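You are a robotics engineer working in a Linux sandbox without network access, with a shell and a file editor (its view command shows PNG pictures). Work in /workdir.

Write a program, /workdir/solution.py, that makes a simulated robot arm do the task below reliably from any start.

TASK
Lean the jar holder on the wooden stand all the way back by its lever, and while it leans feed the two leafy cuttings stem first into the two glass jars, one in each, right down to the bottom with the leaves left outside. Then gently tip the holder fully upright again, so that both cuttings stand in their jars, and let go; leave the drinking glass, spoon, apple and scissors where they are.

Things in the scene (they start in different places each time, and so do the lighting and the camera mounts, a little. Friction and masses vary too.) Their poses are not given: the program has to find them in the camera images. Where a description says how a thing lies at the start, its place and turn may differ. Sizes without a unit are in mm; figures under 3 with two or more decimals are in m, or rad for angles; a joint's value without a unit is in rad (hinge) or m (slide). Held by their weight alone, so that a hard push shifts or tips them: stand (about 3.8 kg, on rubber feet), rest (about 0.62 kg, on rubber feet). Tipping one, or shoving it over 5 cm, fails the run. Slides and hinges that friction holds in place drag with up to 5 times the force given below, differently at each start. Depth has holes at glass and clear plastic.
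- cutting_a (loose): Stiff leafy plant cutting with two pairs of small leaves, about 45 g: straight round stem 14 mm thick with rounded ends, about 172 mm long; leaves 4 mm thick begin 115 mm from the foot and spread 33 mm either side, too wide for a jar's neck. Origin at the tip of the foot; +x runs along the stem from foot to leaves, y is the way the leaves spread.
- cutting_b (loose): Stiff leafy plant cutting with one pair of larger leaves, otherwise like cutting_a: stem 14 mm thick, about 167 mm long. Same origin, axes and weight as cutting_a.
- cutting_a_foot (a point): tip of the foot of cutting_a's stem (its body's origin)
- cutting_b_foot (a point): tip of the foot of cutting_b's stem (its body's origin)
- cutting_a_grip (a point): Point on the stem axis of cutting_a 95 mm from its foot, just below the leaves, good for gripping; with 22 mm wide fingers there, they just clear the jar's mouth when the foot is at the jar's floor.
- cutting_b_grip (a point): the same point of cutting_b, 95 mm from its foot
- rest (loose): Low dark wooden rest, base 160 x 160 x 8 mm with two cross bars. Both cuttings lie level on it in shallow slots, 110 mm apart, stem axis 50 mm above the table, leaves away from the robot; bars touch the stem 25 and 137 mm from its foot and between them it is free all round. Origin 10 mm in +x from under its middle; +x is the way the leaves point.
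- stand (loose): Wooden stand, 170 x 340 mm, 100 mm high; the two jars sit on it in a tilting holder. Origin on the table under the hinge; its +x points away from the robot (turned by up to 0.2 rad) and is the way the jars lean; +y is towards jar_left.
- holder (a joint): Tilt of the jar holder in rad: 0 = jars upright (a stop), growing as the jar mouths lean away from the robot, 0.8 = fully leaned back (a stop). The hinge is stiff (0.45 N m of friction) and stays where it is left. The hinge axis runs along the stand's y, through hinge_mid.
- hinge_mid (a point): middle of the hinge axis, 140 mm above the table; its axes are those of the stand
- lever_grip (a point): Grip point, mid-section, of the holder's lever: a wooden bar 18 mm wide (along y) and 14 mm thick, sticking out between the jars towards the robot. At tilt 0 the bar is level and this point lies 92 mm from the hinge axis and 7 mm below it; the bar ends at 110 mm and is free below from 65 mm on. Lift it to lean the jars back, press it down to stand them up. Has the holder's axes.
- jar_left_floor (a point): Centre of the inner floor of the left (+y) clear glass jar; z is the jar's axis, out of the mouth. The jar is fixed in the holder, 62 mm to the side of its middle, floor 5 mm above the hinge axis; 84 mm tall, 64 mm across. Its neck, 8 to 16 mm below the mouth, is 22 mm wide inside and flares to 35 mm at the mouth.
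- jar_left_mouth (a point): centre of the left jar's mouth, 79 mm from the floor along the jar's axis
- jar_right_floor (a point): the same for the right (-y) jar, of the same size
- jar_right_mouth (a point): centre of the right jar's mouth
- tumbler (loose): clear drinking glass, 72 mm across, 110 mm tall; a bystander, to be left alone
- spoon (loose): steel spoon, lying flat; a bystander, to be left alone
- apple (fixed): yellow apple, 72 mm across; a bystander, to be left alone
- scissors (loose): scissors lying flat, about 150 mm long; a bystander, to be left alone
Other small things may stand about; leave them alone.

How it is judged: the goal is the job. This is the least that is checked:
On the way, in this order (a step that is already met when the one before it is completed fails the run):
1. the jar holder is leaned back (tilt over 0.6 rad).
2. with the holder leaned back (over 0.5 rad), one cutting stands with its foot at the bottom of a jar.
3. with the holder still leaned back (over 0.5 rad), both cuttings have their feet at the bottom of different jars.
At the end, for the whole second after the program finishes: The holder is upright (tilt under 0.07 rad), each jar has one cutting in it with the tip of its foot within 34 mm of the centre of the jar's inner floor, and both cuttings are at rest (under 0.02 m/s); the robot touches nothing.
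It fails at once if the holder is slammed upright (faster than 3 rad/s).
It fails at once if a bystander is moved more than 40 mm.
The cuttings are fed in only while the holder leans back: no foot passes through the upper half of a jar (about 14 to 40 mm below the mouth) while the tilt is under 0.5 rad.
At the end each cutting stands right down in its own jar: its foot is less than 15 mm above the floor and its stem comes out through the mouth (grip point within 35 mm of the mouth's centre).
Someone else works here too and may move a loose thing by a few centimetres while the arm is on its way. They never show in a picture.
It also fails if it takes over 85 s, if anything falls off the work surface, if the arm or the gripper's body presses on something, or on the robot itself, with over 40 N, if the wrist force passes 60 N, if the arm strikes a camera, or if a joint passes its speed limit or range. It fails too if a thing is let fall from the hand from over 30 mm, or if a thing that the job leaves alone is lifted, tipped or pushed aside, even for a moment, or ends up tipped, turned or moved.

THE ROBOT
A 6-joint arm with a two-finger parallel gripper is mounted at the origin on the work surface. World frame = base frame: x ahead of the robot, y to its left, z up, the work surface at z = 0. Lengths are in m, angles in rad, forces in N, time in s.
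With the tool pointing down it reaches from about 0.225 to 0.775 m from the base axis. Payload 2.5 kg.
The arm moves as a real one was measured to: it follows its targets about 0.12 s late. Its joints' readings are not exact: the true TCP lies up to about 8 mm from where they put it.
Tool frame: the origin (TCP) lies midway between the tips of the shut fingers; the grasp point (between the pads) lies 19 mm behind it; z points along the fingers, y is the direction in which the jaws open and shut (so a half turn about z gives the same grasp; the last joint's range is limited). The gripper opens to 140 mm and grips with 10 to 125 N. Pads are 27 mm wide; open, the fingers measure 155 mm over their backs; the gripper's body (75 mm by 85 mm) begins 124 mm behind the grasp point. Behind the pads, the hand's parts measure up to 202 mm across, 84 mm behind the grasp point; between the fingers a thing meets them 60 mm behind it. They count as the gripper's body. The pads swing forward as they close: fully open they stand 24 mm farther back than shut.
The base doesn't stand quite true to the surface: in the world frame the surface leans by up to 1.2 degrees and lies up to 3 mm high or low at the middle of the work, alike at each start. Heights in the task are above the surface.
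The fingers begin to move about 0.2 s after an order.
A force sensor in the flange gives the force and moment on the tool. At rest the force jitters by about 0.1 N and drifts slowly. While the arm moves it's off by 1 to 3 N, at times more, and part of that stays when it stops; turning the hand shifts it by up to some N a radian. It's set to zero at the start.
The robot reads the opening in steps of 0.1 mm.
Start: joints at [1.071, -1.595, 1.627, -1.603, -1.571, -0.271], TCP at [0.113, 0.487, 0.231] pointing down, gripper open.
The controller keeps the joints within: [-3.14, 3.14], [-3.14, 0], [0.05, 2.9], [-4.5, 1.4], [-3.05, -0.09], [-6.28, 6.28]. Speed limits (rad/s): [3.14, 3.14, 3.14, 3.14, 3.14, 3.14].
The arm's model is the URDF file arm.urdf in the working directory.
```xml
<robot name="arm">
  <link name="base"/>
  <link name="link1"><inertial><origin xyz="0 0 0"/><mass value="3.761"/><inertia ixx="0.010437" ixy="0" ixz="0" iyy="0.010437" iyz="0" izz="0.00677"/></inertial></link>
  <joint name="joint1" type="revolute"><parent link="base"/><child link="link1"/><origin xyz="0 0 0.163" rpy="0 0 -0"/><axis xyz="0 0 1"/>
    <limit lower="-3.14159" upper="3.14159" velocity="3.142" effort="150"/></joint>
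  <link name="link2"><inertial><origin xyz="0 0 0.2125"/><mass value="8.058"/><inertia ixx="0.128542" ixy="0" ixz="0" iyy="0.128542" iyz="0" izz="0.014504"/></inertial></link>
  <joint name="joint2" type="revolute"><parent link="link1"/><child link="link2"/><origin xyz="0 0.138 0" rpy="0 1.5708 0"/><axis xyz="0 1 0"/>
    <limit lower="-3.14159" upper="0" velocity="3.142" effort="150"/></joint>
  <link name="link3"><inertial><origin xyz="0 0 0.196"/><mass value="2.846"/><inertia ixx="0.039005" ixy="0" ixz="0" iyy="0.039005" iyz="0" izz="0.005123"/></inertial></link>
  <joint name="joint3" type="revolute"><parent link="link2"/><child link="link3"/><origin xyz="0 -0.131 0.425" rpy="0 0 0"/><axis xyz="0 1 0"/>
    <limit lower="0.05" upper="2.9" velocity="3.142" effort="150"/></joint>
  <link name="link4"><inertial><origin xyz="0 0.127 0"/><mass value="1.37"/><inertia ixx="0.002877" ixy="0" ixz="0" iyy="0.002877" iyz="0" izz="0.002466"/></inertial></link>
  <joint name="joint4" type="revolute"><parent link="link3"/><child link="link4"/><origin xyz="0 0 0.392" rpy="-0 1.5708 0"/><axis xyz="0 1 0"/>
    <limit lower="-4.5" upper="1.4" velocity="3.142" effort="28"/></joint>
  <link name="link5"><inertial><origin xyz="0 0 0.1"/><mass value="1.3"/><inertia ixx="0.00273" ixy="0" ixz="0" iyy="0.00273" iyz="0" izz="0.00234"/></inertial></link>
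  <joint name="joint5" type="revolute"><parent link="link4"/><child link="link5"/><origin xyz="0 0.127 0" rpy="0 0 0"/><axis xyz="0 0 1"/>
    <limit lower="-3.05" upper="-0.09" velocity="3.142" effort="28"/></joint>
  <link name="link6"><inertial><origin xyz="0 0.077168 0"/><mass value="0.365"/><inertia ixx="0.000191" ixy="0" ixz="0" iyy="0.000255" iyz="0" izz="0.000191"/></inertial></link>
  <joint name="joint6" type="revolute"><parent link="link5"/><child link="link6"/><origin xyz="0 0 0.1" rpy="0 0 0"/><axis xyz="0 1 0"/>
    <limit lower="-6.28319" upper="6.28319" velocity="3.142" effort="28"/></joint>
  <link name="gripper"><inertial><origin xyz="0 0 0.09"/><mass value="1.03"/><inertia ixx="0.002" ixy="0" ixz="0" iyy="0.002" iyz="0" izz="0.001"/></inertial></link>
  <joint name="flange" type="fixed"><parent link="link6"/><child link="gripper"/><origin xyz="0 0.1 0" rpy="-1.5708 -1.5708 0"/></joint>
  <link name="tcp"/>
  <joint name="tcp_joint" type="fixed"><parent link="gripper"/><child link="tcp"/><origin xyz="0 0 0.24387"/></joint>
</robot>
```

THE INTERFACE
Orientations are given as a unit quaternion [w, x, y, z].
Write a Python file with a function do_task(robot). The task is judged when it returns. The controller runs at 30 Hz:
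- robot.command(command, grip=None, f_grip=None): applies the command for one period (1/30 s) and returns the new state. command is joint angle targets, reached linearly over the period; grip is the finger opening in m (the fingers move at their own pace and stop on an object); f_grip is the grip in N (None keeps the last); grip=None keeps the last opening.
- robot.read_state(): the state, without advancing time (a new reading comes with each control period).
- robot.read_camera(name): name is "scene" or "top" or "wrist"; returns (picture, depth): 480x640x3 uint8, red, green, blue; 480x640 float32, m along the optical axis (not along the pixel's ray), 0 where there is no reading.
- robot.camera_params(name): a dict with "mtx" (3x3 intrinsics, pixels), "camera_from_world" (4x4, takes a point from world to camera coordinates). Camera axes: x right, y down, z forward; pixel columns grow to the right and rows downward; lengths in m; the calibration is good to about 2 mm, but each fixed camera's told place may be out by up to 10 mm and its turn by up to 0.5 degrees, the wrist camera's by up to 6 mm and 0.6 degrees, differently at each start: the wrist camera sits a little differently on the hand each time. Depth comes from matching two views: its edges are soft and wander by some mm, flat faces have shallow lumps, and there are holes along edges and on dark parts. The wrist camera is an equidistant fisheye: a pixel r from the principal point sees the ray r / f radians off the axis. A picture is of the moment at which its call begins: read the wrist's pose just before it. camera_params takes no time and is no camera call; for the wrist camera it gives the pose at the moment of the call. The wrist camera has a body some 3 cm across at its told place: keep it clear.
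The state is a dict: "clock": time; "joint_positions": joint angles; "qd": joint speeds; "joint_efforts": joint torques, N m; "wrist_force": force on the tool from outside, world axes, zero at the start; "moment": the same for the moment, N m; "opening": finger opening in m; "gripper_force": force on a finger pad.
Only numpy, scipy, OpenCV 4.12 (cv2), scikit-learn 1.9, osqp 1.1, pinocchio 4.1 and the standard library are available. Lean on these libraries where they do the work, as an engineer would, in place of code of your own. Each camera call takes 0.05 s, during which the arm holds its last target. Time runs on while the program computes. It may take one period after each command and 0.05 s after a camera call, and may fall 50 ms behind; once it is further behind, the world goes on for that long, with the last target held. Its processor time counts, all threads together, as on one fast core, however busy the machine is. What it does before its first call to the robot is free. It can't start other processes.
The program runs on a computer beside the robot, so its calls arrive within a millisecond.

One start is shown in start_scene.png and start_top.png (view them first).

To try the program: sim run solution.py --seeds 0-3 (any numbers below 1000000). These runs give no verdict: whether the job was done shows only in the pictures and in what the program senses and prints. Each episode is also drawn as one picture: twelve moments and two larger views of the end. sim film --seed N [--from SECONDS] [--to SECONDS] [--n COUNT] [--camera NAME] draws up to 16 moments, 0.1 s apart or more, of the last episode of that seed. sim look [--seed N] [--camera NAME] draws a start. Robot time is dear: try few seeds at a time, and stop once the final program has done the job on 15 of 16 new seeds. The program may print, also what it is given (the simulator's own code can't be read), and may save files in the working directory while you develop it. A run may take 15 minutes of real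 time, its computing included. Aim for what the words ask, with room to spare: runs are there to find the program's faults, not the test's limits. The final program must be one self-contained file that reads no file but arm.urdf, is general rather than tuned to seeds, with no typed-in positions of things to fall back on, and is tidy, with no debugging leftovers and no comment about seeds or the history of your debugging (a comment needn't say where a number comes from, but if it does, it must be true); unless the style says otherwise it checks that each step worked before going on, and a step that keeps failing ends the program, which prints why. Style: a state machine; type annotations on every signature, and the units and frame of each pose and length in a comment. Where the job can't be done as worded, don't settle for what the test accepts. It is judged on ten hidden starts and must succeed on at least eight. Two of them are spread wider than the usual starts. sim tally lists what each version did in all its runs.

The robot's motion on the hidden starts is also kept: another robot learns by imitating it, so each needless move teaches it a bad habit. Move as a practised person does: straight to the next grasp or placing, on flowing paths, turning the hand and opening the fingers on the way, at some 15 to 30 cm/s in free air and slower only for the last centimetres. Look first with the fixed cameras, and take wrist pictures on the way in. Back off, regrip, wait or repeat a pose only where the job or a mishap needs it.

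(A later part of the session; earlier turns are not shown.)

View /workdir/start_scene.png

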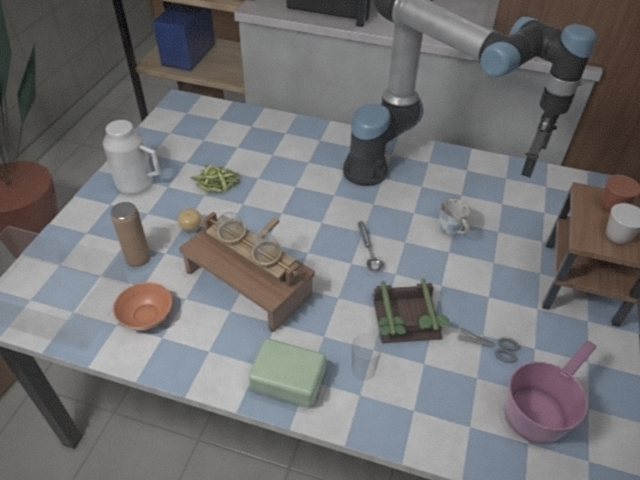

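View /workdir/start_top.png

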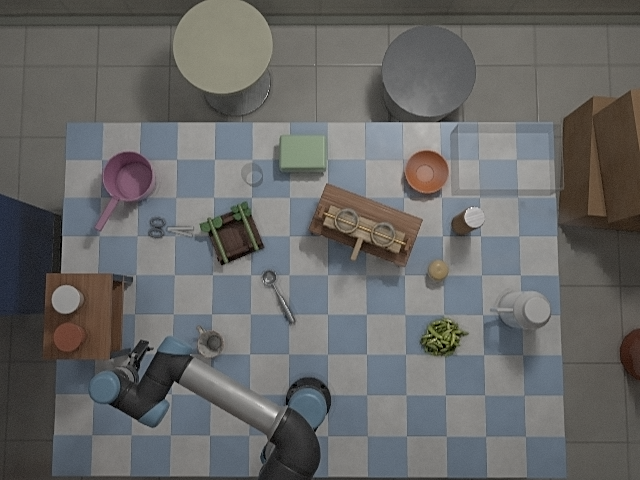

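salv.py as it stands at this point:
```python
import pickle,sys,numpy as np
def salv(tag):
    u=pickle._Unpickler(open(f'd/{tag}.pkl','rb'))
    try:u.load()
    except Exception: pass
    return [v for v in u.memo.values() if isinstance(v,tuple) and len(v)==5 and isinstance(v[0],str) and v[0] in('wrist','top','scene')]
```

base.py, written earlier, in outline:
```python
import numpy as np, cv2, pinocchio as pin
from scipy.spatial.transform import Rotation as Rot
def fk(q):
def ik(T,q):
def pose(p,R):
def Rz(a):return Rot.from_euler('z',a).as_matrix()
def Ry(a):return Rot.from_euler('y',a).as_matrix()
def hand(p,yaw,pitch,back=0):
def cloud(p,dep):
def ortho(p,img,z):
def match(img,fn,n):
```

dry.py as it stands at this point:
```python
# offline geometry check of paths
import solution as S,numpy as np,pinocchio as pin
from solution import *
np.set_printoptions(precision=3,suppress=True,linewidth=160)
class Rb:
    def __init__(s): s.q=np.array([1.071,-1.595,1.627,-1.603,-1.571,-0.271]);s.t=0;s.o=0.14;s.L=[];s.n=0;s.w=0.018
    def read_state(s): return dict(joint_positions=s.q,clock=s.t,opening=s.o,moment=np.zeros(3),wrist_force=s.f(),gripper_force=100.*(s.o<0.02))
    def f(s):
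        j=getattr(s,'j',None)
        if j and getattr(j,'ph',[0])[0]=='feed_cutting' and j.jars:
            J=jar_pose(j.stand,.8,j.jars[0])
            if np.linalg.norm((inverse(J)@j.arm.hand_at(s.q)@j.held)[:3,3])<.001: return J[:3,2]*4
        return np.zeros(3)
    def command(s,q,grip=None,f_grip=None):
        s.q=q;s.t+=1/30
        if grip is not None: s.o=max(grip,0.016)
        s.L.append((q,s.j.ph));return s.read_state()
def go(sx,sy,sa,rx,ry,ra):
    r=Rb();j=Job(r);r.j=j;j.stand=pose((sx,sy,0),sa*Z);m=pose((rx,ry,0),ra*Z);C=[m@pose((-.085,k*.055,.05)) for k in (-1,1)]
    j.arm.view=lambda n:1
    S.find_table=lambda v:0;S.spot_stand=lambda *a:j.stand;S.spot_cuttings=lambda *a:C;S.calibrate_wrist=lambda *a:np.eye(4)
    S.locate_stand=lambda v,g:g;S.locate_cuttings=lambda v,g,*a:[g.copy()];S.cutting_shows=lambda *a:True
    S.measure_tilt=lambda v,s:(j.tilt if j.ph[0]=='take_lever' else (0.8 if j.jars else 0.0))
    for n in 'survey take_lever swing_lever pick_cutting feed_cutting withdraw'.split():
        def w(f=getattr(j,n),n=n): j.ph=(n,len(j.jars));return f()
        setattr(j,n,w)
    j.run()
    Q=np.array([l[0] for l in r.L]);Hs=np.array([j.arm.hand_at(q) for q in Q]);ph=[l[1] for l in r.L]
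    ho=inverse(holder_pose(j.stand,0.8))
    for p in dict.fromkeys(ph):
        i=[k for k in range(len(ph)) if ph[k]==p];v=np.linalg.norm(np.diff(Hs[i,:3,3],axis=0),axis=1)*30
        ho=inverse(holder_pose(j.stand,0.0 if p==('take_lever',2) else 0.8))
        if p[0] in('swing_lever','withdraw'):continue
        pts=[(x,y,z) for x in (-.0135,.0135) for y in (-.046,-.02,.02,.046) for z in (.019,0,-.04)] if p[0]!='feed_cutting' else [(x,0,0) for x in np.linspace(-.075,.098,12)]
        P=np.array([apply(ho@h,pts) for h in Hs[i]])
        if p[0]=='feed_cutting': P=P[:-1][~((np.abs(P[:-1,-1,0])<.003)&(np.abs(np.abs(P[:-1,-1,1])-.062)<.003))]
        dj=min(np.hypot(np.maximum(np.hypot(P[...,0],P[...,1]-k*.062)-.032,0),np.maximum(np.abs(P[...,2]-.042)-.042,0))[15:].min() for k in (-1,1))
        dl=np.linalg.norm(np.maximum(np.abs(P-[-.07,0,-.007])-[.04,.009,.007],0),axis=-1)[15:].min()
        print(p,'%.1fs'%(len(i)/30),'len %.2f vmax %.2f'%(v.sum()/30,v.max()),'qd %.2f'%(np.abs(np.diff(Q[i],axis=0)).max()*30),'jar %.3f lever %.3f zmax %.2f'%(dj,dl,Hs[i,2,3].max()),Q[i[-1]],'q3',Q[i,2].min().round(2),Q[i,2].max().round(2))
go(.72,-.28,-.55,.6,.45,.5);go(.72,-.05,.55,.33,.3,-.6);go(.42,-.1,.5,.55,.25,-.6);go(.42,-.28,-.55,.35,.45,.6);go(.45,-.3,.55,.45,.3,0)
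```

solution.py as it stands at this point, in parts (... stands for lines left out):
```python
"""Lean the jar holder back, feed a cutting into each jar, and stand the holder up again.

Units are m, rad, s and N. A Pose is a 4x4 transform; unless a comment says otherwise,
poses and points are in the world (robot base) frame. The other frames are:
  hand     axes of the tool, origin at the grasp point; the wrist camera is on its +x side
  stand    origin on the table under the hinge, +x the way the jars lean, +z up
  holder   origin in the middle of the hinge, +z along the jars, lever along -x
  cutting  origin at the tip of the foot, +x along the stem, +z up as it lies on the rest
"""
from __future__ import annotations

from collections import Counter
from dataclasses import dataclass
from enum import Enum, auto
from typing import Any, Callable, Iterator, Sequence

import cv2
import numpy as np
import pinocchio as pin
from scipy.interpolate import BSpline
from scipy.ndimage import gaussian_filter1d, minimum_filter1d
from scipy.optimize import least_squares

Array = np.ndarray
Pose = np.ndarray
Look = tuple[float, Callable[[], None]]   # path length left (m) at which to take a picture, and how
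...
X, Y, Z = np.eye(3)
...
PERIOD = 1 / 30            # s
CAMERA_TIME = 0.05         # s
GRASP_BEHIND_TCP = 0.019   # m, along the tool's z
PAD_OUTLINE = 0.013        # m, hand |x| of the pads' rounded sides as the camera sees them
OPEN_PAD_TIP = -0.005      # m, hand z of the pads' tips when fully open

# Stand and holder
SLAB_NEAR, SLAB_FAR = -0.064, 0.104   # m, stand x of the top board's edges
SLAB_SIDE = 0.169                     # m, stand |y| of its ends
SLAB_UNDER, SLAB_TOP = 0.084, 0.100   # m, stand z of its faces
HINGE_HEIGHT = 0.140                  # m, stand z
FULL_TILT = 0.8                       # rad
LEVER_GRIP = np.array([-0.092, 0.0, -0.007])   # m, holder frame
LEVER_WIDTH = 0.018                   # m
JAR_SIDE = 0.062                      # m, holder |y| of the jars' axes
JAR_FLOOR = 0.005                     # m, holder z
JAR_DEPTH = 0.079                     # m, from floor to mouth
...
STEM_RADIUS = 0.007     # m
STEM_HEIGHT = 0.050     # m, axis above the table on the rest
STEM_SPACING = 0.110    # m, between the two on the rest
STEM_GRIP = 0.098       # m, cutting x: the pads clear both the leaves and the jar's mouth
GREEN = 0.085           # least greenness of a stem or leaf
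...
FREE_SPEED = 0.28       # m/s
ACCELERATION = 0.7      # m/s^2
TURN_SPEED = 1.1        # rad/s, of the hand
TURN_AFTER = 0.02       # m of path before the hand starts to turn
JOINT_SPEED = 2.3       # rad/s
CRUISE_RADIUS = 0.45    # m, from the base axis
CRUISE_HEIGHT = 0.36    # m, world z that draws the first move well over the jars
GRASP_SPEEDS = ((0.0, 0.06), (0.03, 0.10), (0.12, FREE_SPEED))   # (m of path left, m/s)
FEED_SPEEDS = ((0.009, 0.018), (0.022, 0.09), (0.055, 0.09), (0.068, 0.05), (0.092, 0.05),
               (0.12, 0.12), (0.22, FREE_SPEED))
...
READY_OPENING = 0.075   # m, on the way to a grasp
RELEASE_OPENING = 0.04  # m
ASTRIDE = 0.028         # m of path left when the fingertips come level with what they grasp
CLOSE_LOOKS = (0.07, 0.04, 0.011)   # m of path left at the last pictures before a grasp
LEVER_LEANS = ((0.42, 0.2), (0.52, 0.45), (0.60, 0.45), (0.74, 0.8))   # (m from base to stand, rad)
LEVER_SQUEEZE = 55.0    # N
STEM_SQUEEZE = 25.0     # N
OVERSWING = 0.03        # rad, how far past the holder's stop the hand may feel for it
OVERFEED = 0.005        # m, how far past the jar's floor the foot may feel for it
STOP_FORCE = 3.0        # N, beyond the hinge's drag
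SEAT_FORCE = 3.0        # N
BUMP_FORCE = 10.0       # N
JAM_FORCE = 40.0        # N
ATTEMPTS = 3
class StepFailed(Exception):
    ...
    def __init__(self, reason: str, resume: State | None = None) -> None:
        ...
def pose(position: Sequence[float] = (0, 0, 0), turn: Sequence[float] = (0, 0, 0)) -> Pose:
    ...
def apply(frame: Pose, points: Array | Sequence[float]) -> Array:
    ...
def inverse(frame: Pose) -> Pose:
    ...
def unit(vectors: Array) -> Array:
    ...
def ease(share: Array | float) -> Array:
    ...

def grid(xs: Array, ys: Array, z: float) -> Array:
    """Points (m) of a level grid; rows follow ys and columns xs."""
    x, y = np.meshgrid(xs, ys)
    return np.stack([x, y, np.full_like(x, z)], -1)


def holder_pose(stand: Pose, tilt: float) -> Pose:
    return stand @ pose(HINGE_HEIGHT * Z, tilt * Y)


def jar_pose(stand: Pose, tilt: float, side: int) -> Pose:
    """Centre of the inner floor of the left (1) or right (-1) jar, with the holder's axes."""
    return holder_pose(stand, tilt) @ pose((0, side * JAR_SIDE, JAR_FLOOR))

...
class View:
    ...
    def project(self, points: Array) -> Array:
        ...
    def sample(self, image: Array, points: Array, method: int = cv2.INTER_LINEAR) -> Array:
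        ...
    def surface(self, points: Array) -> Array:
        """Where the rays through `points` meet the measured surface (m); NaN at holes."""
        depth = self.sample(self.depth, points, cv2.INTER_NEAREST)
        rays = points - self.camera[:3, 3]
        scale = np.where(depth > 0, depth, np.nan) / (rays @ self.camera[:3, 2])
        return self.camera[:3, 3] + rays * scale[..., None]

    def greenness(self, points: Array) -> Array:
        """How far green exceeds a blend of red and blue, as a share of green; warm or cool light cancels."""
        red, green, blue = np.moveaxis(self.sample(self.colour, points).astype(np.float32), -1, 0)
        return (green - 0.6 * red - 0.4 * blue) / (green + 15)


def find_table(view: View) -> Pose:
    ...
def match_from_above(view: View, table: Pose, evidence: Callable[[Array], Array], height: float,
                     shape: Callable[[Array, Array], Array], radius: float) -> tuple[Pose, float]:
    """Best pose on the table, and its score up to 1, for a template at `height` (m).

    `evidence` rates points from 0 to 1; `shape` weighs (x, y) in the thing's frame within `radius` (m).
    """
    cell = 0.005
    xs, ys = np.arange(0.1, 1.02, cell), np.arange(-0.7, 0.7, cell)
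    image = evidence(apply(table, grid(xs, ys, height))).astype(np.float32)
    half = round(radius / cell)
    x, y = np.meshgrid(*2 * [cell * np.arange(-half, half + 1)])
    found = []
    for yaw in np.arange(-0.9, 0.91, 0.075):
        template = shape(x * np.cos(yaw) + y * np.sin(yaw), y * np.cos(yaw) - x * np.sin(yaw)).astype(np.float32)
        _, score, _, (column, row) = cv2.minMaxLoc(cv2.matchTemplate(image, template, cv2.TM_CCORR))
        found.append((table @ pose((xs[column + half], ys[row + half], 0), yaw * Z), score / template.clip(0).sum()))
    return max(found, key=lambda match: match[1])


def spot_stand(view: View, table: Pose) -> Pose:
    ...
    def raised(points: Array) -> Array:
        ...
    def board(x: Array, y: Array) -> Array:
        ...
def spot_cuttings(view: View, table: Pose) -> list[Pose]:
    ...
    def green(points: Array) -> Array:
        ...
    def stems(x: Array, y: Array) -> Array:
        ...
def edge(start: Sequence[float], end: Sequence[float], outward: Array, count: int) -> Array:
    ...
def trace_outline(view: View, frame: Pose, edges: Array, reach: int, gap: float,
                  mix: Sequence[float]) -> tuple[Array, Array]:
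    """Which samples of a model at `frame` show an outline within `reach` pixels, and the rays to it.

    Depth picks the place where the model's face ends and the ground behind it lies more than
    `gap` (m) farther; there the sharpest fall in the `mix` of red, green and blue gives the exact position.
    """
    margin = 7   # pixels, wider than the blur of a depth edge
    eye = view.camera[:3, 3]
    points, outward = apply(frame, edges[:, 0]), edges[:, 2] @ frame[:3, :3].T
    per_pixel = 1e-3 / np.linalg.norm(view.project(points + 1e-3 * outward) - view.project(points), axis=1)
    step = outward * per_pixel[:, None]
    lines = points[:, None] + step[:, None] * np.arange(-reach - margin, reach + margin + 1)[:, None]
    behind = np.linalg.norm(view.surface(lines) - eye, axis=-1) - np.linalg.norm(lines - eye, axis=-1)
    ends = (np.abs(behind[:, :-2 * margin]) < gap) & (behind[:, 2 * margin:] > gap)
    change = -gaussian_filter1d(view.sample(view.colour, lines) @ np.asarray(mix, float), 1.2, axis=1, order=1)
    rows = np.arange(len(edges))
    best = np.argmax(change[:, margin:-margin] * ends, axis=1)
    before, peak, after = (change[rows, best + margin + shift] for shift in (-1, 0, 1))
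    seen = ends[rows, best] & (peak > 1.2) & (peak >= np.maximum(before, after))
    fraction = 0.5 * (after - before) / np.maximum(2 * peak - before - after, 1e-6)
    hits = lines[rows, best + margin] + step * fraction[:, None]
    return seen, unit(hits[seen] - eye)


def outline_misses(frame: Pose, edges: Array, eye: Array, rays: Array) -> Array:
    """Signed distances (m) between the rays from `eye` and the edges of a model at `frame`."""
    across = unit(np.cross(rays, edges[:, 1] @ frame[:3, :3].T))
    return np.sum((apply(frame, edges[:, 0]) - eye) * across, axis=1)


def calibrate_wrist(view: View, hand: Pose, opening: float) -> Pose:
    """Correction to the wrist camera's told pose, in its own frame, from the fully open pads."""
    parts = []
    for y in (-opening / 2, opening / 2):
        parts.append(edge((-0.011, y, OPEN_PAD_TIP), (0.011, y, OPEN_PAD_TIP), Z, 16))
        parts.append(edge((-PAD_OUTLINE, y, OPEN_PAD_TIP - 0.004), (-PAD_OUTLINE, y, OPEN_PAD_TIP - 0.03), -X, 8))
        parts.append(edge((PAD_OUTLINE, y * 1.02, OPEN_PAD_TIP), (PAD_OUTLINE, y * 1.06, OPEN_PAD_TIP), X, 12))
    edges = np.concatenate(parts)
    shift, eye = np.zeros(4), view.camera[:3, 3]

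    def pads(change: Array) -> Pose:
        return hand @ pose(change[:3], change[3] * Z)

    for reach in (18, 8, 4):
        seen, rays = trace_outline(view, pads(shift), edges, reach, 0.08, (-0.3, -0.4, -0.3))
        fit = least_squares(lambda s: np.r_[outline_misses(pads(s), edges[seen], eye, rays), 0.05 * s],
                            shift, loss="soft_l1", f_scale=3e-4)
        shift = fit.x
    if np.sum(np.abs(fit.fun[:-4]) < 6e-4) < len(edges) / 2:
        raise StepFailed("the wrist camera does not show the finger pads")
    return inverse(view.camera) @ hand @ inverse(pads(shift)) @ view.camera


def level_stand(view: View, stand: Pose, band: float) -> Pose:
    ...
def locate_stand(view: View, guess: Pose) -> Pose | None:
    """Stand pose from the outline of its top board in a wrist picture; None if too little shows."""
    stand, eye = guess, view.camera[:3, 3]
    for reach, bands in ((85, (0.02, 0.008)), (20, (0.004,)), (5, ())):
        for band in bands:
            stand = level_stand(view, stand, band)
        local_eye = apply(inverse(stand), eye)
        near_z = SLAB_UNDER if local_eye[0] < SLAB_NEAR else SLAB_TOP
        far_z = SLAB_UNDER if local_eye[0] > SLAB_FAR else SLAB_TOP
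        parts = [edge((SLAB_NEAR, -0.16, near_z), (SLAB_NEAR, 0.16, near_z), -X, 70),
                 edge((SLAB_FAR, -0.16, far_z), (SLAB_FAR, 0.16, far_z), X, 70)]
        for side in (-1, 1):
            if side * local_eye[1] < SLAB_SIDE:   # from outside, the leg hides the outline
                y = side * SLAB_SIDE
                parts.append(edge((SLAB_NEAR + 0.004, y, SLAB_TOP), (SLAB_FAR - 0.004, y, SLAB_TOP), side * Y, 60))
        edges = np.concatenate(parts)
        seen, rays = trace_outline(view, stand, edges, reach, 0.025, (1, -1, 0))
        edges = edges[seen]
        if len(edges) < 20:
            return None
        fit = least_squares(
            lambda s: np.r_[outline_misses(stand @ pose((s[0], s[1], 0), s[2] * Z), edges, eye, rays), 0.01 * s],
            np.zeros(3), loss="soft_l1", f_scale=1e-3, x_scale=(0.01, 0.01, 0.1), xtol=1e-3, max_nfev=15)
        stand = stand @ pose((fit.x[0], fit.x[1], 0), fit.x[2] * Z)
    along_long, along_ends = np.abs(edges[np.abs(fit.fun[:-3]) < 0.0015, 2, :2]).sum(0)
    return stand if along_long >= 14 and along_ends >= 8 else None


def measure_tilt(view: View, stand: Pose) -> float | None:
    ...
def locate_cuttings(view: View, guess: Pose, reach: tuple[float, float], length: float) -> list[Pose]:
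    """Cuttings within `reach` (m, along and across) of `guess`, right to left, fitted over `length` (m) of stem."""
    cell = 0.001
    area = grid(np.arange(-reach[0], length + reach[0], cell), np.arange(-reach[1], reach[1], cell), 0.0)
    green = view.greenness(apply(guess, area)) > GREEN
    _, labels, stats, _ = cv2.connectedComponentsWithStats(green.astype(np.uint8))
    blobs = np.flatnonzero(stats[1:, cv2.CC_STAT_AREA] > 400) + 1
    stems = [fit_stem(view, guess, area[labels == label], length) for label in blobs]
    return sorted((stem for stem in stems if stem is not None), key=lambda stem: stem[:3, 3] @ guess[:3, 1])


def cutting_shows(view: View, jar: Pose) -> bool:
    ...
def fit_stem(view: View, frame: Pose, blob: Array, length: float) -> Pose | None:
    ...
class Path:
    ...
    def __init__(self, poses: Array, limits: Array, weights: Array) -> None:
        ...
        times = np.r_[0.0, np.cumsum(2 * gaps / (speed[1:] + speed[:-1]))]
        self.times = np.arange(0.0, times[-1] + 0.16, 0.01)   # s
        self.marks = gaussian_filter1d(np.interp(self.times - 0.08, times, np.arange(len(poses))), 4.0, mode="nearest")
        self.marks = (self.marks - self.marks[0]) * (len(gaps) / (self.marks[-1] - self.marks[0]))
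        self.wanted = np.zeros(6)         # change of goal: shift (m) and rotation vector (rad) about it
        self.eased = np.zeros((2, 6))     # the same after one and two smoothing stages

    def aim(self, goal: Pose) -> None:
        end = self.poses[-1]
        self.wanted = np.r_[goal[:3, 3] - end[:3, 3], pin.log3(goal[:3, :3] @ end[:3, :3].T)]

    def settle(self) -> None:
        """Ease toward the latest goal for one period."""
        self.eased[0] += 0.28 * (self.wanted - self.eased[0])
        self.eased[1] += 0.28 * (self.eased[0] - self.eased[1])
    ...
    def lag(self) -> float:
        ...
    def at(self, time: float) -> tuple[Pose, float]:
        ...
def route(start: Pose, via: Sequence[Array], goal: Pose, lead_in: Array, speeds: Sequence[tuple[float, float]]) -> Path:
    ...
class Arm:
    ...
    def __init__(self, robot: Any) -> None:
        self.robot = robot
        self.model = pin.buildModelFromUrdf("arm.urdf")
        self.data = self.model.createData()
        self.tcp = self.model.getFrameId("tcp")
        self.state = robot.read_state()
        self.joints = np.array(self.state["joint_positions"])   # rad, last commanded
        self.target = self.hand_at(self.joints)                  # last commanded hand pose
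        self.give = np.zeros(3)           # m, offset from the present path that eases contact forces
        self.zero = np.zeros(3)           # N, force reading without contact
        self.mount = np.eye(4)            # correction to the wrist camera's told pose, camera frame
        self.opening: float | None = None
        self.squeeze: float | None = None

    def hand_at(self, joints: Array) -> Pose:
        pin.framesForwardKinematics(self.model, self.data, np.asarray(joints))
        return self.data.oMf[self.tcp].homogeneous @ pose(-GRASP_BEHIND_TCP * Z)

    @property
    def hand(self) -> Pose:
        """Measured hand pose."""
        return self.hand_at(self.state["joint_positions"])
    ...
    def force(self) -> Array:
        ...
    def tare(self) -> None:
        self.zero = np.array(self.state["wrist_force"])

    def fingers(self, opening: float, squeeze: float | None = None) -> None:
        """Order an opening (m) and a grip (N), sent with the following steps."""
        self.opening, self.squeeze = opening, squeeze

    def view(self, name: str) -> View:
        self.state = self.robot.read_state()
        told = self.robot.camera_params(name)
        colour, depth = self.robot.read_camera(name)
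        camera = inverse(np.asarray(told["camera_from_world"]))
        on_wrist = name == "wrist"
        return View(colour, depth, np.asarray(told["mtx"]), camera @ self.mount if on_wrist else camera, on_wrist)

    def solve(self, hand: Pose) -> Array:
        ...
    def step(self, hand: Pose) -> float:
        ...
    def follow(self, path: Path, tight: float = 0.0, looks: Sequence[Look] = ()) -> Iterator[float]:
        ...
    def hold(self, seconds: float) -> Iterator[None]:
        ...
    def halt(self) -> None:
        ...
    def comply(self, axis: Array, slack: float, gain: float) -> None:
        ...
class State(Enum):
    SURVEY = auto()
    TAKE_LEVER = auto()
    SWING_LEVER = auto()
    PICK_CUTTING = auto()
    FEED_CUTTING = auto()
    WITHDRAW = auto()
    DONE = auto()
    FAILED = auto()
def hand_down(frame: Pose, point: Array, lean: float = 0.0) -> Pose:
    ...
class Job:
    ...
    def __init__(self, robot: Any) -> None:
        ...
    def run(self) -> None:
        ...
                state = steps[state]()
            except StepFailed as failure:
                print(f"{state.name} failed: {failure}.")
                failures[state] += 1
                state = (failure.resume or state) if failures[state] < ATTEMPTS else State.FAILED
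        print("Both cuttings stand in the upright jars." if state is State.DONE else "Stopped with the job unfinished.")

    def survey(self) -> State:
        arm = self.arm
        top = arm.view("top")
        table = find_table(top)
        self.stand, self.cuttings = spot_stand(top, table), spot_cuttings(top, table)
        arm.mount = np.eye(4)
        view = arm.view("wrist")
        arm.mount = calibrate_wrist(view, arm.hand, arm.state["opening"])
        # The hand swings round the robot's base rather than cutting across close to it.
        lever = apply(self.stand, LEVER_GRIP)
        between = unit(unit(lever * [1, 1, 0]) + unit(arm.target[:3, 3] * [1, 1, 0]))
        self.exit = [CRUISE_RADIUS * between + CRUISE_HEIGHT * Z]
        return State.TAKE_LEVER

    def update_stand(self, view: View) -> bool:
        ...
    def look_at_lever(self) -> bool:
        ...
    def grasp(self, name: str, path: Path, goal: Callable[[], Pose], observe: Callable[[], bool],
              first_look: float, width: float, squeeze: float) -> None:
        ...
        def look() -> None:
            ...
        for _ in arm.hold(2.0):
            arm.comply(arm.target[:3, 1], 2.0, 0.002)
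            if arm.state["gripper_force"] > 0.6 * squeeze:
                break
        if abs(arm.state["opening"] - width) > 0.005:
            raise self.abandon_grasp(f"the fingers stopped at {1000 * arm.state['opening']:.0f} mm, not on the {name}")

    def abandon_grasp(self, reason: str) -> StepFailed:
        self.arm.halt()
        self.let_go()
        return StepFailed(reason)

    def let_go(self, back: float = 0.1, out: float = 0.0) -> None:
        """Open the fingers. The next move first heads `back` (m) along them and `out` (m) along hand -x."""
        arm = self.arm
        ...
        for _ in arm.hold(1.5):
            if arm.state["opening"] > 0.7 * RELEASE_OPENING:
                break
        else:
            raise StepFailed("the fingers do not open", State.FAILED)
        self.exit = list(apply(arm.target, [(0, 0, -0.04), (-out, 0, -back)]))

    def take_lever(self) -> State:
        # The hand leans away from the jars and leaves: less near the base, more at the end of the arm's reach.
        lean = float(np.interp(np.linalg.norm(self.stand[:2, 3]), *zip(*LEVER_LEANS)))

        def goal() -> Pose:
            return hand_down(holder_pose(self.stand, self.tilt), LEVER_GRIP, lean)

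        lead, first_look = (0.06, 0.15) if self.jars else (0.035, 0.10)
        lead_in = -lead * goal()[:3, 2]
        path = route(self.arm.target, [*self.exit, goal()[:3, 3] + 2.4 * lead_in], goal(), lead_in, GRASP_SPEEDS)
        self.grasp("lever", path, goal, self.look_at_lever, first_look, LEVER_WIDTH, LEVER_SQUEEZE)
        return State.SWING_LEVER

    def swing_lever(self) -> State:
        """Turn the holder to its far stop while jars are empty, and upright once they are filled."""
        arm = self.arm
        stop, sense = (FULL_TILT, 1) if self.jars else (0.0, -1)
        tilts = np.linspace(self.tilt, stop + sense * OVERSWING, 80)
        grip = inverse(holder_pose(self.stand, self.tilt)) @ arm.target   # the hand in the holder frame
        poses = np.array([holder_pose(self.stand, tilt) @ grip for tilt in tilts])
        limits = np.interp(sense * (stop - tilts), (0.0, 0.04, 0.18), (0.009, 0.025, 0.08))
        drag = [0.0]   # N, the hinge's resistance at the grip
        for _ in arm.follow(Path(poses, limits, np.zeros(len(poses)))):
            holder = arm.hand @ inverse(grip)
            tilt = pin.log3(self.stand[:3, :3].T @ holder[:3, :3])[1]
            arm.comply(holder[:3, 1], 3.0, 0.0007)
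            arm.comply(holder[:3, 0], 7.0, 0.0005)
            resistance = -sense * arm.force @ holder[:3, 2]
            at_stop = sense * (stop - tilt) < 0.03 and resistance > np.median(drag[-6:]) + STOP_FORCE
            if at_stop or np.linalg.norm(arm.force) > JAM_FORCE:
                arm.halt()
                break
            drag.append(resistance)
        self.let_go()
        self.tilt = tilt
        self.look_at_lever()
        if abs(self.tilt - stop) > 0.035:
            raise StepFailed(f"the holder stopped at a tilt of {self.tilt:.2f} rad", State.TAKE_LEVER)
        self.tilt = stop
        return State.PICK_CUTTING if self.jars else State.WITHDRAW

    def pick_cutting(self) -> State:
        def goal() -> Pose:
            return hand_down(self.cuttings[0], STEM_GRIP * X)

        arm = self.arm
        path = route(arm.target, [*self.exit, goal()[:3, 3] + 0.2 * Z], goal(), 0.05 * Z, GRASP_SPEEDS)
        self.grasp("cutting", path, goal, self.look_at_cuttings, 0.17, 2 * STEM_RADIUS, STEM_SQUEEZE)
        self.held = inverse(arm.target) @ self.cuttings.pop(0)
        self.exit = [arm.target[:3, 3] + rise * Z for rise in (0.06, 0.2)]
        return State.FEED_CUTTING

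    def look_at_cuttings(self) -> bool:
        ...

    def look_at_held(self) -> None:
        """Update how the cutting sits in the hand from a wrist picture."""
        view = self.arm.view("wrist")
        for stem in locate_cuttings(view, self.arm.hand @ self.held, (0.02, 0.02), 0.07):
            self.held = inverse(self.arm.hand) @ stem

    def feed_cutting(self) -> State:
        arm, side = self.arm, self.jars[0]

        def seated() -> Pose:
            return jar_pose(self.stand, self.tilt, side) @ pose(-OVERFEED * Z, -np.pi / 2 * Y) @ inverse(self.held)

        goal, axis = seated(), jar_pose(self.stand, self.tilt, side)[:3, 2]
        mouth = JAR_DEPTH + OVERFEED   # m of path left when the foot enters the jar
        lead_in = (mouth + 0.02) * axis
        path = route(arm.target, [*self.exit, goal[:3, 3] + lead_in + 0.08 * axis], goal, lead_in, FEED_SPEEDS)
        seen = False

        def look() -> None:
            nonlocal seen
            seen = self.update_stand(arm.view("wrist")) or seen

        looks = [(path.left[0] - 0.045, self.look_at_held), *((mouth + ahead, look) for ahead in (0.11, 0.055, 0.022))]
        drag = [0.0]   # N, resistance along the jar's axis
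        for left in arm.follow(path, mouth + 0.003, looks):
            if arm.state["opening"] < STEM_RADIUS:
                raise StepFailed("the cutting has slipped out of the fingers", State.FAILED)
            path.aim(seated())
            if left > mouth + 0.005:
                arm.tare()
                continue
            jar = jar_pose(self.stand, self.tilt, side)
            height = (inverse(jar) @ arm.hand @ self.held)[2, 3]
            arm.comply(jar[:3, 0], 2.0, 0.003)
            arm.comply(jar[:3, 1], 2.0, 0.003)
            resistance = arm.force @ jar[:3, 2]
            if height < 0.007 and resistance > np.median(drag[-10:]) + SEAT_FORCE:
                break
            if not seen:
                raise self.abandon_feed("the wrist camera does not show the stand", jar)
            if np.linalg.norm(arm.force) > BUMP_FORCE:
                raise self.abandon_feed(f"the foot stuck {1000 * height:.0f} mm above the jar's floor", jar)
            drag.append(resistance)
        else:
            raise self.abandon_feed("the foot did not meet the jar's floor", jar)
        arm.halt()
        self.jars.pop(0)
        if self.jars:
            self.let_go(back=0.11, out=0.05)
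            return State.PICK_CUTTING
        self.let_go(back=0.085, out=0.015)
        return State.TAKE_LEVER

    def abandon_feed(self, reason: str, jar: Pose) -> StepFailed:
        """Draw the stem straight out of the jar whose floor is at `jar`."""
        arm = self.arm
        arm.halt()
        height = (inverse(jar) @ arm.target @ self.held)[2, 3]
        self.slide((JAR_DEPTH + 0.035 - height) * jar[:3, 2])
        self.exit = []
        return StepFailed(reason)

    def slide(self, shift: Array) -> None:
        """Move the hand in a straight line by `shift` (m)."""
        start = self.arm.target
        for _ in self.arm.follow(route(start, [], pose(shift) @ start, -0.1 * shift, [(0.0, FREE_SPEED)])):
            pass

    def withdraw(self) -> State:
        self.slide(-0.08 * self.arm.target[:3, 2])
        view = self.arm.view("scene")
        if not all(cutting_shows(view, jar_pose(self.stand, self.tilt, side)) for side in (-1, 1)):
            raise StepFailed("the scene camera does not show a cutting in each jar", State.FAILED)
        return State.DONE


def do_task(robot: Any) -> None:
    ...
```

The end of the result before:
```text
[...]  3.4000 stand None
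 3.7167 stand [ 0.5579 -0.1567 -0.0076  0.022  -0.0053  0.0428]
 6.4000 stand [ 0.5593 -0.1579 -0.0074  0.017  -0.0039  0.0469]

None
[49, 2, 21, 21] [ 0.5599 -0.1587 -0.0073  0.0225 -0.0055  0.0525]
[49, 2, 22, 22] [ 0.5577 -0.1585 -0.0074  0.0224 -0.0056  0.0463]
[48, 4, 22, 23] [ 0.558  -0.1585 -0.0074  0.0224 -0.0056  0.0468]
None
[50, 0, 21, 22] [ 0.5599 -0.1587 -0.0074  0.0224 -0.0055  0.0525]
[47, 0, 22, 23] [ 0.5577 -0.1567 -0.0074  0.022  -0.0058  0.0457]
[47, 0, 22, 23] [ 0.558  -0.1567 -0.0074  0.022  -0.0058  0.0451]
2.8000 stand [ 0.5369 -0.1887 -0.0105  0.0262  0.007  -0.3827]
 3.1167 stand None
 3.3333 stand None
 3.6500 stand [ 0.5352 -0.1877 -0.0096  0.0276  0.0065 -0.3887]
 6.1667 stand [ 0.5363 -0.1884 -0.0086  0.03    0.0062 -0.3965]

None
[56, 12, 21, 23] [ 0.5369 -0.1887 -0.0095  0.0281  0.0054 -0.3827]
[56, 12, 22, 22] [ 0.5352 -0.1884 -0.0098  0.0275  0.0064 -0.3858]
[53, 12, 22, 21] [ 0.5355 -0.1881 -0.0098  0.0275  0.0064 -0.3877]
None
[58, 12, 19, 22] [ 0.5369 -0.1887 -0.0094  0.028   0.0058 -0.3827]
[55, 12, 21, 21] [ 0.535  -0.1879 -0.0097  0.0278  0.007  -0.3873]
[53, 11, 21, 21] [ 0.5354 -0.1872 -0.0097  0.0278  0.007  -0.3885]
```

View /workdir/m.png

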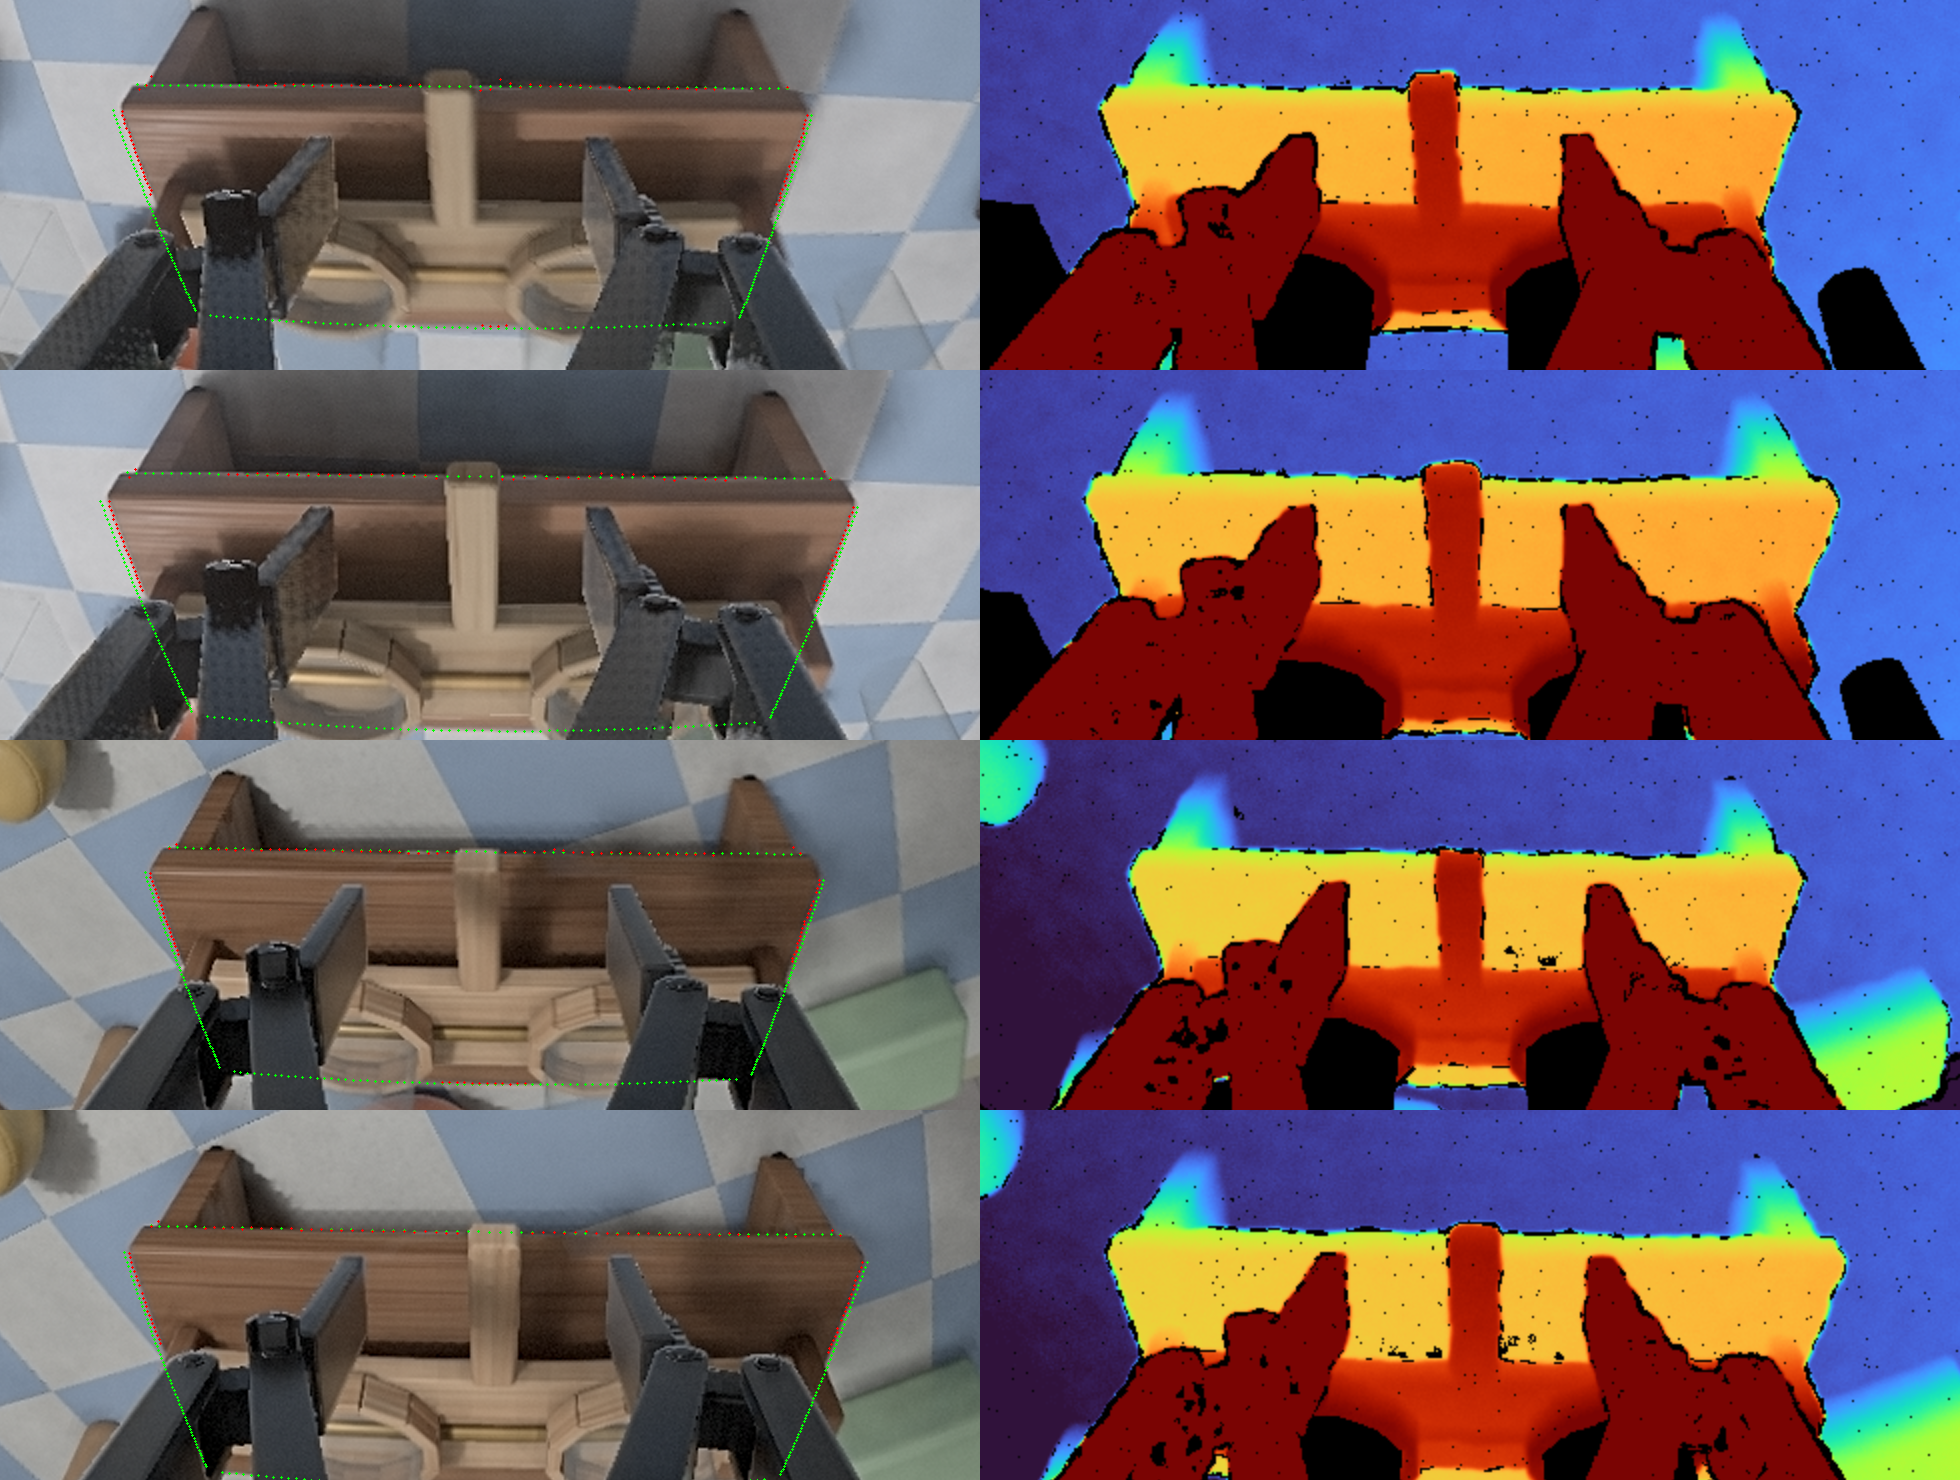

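```bash
cd /workdir; cat > t10.py <<'E'
exec(open('t4.py').read().split('rng=')[0])
from salv import salv
from base import fk
import solution as S_,re,glob
om=S_.outline_misses;last={}
def spy(f,e,eye,r):
    o=om(f,e,eye,r);last.update(f=f,e=e,o=o*np.sign(np.sum(np.cross(r,e[:,1]@f[:3,:3].T)*(e[:,2]@f[:3,:3].T),1)));return o
S_.outline_misses=spy
for f in sorted(glob.glob('d/*.log')):
    tag=f[2:-4];P=salv(tag);v0=V(*P[1][2:]);H=fk(P[1][1]['joint_positions'])@pose(-.019*Z);m=calibrate_wrist(v0,H,.14);v0=V(*P[1][2:],c=m)
    r=[]
    for y in(-.07,.07):
        g=grid(np.linspace(-.007,.007,10),np.linspace(-.05,-.018,20),0.);pts=apply(H,np.stack([g[...,0],g[...,2]+y,g[...,1]],-1));e=v0.camera[:3,3]
        r.append(np.nanmedian(np.linalg.norm(v0.surface(pts)-e,axis=-1)/np.linalg.norm(pts-e,axis=-1)))
    ls=[l for l in open(f) if 'stand [' in l];out=[]
    for p in P[2:]:
        l=[l for l in open(f) if 'stand' in l and abs(float(l.split()[0])-p[1]['clock'])<.01]
        if not l: continue
        a=np.array([float(x) for x in re.search(r'\[(.*)\]',(l[0] if '[' in l[0] else ls[2])).group(1).split()]);locate_stand(V(*p[2:],c=m),pose(a[:3],a[3:]))
        ms=[last['e'][:,2]@o>.5 for o in(-Y,Y)]
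        if min(x.sum() for x in ms)>8: out.append(round(1e3*sum(np.median(last['o'][x]) for x in ms),1))
    print(tag,np.round(r,4),np.array(out))
E
python3 t10.py
```

```text
198_496 [0.9984 1.0074] [0.  0.6 0.4 0.3 0.6 0.5 0.5 0.7 0.1 0.2 0.8]
204_440 [1.0003 1.0025] [0.4 0.1 0.8 1.  0.2 0.7 1.  1.1 0.5 0.3 0.2 0.4 0.9]
208_491 [1.0041 1.0038] [0.4 0.8 0.8 0.7 1.1 0.7 0.5 0.7 1.2]
376_266 [0.9983 1.0061] [0.9 0.4 0.5 0.7 0.3 0.6 0.3 0.7 0.5 0.2 0.6 0.3 1. ]
51_625 [1.001  0.9902] [2.  2.7 2.8 2.7 2.7 2.4 2.3 2.4 1.4 2.3 2.4 2.5 3. ]
608_470 [1.0017 1.007 ] [-1.  -0.6 -0.5 -0.4 -0.7 -0.5 -0.3 -0.2 -0.4 -0.7 -0.7 -0.8 -0.7 -0.1]
841_552 [1.0066 1.0001] [-0.1  0.3  0.4  0.6 -0.1  0.3  0.4  0.2  0.3 -0.  -0.1  0.  -0.1  0.4]
850_477 [1.0008 0.9972] [0.9 1.9 2.3 1.9 0.9 1.2 1.5 1.6 1.1 1.1 1.  1.3 1.3 1.6]
941_656 [0.9981 1.0026] [0.8 1.3 1.4 1.5 1.1 1.1 1.2 1.2 1.  0.7 0.8 1.3 1.7]
944_165 [1.0041 0.9887] [3.1 4.1 3.9 3.4 2.2 3.  3.3 3.1 2.7 2.7 2.4 2.6 3.3 2.9 2.7]
963_600 [0.9923 1.0024] [2.8 5.7 5.  4.  2.1 3.2 2.9 3.  3.  2.6 2.6 3.4 2.7 2.8]
983_412 [0.9982 1.0071] [-0.5  0.1 -0.1  0.1 -0.5 -0.2 -0.3 -0.3 -0.2 -0.6 -0.5 -0.3  0.2]
```

```bash
cd /workdir; python3 - <<'E'
exec(open('ed.py').read())
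rep('''opening: float) -> Pose:
    """Correction to the wrist camera's told pose, in its own frame, from the fully open pads."""''','''opening: float) -> tuple[Pose, float]:
    """Corrections to the wrist camera's pose (camera frame) and depth scale, from pads fully open at `opening` (m)."""''')
rep('''    return inverse(view.camera) @ hand @ inverse(pads(shift)) @ view.camera
''','''    across, along = np.meshgrid(np.linspace(-0.007, 0.007, 10), np.linspace(-0.05, -0.018, 20))
    scales = []
    for y in (-opening / 2, opening / 2):
        face = apply(pads(shift), np.stack([across, np.full_like(across, y), along], -1))
        scales.append(np.nanmedian(view.distance(face) / view.distance(view.surface(face))))
    scale = float(np.clip(np.nan_to_num(np.mean(scales), nan=1.0), 0.99, 1.01))
    return inverse(view.camera) @ hand @ inverse(pads(shift)) @ view.camera, scale
''')
rep('''    def greenness(''','''    def distance(self, points: Array) -> Array:
        """Distances (m) of points from the camera."""
        return np.linalg.norm(points - self.camera[:3, 3], axis=-1)

    def greenness(''')
rep("np.linalg.norm(view.surface(lines) - eye, axis=-1) - np.linalg.norm(lines - eye, axis=-1)","view.distance(view.surface(lines)) - view.distance(lines)")
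rep("SLAB_SIDE = 0.169 ","SLAB_SIDE = 0.1685")
rep("top board's edges","top board's rounded edges")
rep("np.abs(fit.fun[:-3]) < 0.0015","np.abs(fit.fun[:-3]) < 0.0025")
rep('loss="soft_l1", f_scale=1e-3','loss="soft_l1", f_scale=1.5e-3')
between("        camera = inverse(np.asarray(told","    def solve",'''        camera, intrinsics = inverse(np.asarray(told["camera_from_world"])), np.asarray(told["mtx"])
        if name == "wrist":
            return View(colour, depth * self.depth_scale, intrinsics, camera @ self.mount, fisheye=True)
        return View(colour, depth, intrinsics, camera, fisheye=False)

''')
rep("        self.opening: float | None = None\n        self.squeeze: float | None = None\n","        self.depth_scale = 1.0            # correction to its depth\n        self.opening: float | None = None   # m, as ordered\n        self.squeeze: float | None = None   # N, as ordered\n")
rep('''        arm.mount = np.eye(4)
        view = arm.view("wrist")
        arm.mount = calibrate_wrist(view, arm.hand, arm.state["opening"])''','''        arm.mount, arm.depth_scale = calibrate_wrist(arm.view("wrist"), arm.hand, arm.state["opening"])''')
rep("if abs(self.tilt - stop) > 0.035:","if sense * (stop - self.tilt) > 0.03:")
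rep("(0.0, 0.04, 0.18), (0.009, 0.025, 0.08))","(0.005, 0.045, 0.18), (0.007, 0.025, 0.08))   # m/s")
rep("        lead, first_look = (0.06, 0.15) if self.jars else (0.035, 0.10)","        lead, first_look = (0.06, 0.15) if self.jars else (0.035, 0.10)   # m; the way from the last jar is short")
rep("            height = (inverse(jar) @ arm.hand @ self.held)[2, 3]\n","            height = (inverse(jar) @ arm.hand @ self.held)[2, 3]   # m, of the foot above the floor\n")
rep("        height = (inverse(jar) @ arm.target @ self.held)[2, 3]\n","        height = (inverse(jar) @ arm.target @ self.held)[2, 3]   # m, of the foot above the floor\n")
rep("        lead_in = (mouth + 0.02) * axis\n","        lead_in = (mouth + 0.02) * axis   # m\n")
rep("    def survey(self) -> State:\n",'    def survey(self) -> State:\n        """Find the stand and the cuttings roughly from above, and calibrate the wrist camera."""\n')
rep("    def take_lever(self) -> State:\n",'    def take_lever(self) -> State:\n        """Grip the lever across its width, wherever the holder stands."""\n')
rep("    def pick_cutting(self) -> State:\n",'    def pick_cutting(self) -> State:\n        """Grip the next cutting just below its leaves, with the camera on the side of its foot."""\n')
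rep("    def feed_cutting(self) -> State:\n",'    def feed_cutting(self) -> State:\n        """Carry the cutting to the next jar, feed it in until the foot meets the floor, and let go."""\n')
rep("    def withdraw(self) -> State:\n",'    def withdraw(self) -> State:\n        """Lift the hand clear of the lever and check the result."""\n')
rep("    def abandon_grasp(self, reason: str) -> StepFailed:\n",'    def abandon_grasp(self, reason: str) -> StepFailed:\n        """Stop and open the fingers, ready to back out."""\n')
rep("def holder_pose(stand: Pose, tilt: float) -> Pose:\n",'def holder_pose(stand: Pose, tilt: float) -> Pose:\n    """The holder\'s frame at `tilt` (rad)."""\n')
rep("    def aim(self, goal: Pose) -> None:\n",'    def aim(self, goal: Pose) -> None:\n        """Make the path end at the hand pose `goal`."""\n')
rep("    def hand_at(self, joints: Array) -> Pose:\n",'    def hand_at(self, joints: Array) -> Pose:\n        """Hand pose at joint angles (rad)."""\n')
rep("    def view(self, name: str) -> View:\n",'    def view(self, name: str) -> View:\n        """Take a picture; `state` is then of the same moment."""\n')
rep("    cell = 0.005\n","    cell = 0.005   # m\n");rep("    cell = 0.001\n","    cell = 0.001   # m\n")
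rep('''import numpy''','''import numpy''')
rep('''Units are m, rad, s and N. A Pose''','''Units are m, rad, s and N throughout. A Pose''')
save()
for f in ('dry.py','dry2.py'):
    t=open(f).read().replace("S.calibrate_wrist=lambda *a:np.eye(4)","S.calibrate_wrist=lambda *a:(np.eye(4),1.)");open(f,'w').write(t)
t=open('t10.py').read().replace("m=calibrate_wrist(v0,H,.14)","m,k=calibrate_wrist(v0,H,.14)").replace("locate_stand(V(*p[2:],c=m),pose(a[:3],a[3:]))","R=locate_stand(V(p[2],p[3],p[4]*k,c=m),pose(a[:3],a[3:]));R is None and print('  none at',p[1]['clock'])");open('t10.py','w').write(t)
E
python3 mk.py; python3 t10.py; awk 'length>120' solution.py
```

```text
198_496 [0.9984 1.0074] [0.1 0.7 0.8 0.5 0.6 0.6 0.4 0.5 0.3 0.5 1. ]
204_440 [1.0003 1.0025] [ 0.1 -0.2  0.4  0.7 -0.   0.4  0.5  0.8  0.1 -0.1 -0.1  0.1  0.8]
  none at 11.5833
  none at 20.35
  none at 20.8667
208_491 [1.0041 1.0038] [0.9 1.3 1.2 1.1 1.3 1.1 1.  1.3 1.7]
376_266 [0.9983 1.0061] [0.7 0.3 0.5 0.7 0.2 0.6 0.1 0.5 0.4 0.1 0.4 1. ]
  none at 21.1667
51_625 [1.001  0.9902] [-0.4  0.4  0.3  0.4  0.1  0.   0.1  0.1 -0.8 -0.2 -0.2 -0.   0.7]
608_470 [1.0017 1.007 ] [-0.2  0.1  0.1  0.2 -0.  -0.3  0.3  0.3  0.2 -0.2 -0.1 -0.1 -0.1  0.5]
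841_552 [1.0066 1.0001] [0.2 0.7 0.8 1.1 0.3 0.4 0.6 0.4 0.7 0.3 0.2 0.4 0.2 0.8]
  none at 23.9667
850_477 [1.0008 0.9972] [-0.3  0.7  1.   0.6 -0.2  0.2  0.3  0.3  0.1 -0.  -0.2  0.1  0.1  0.5]
  none at 22.1333
941_656 [0.9981 1.0026] [0.2 0.6 0.7 0.7 0.4 0.4 0.4 0.4 0.2 0.1 0.1 0.3 1. ]
944_165 [1.0041 0.9887] [1.  2.1 1.9 1.4 0.1 0.7 1.2 1.  0.9 0.8 0.1 0.5 0.9 0.7 0.9]
963_600 [0.9923 1.0024] [0.9 3.8 3.3 2.3 0.1 1.6 1.3 1.3 1.5 0.5 0.5 1.8 1.1 1.1]
983_412 [0.9982 1.0071] [-0.3  0.2  0.1  0.2 -0.4 -0.2 -0.3 -0.2 -0.2 -0.5 -0.4 -0.3  0.4]
        cap = np.minimum(TURN_SPEED * gaps / (np.linalg.norm(self.turns, axis=1) + 1e-9), np.sqrt(2 * ACCELERATION / bend))
```

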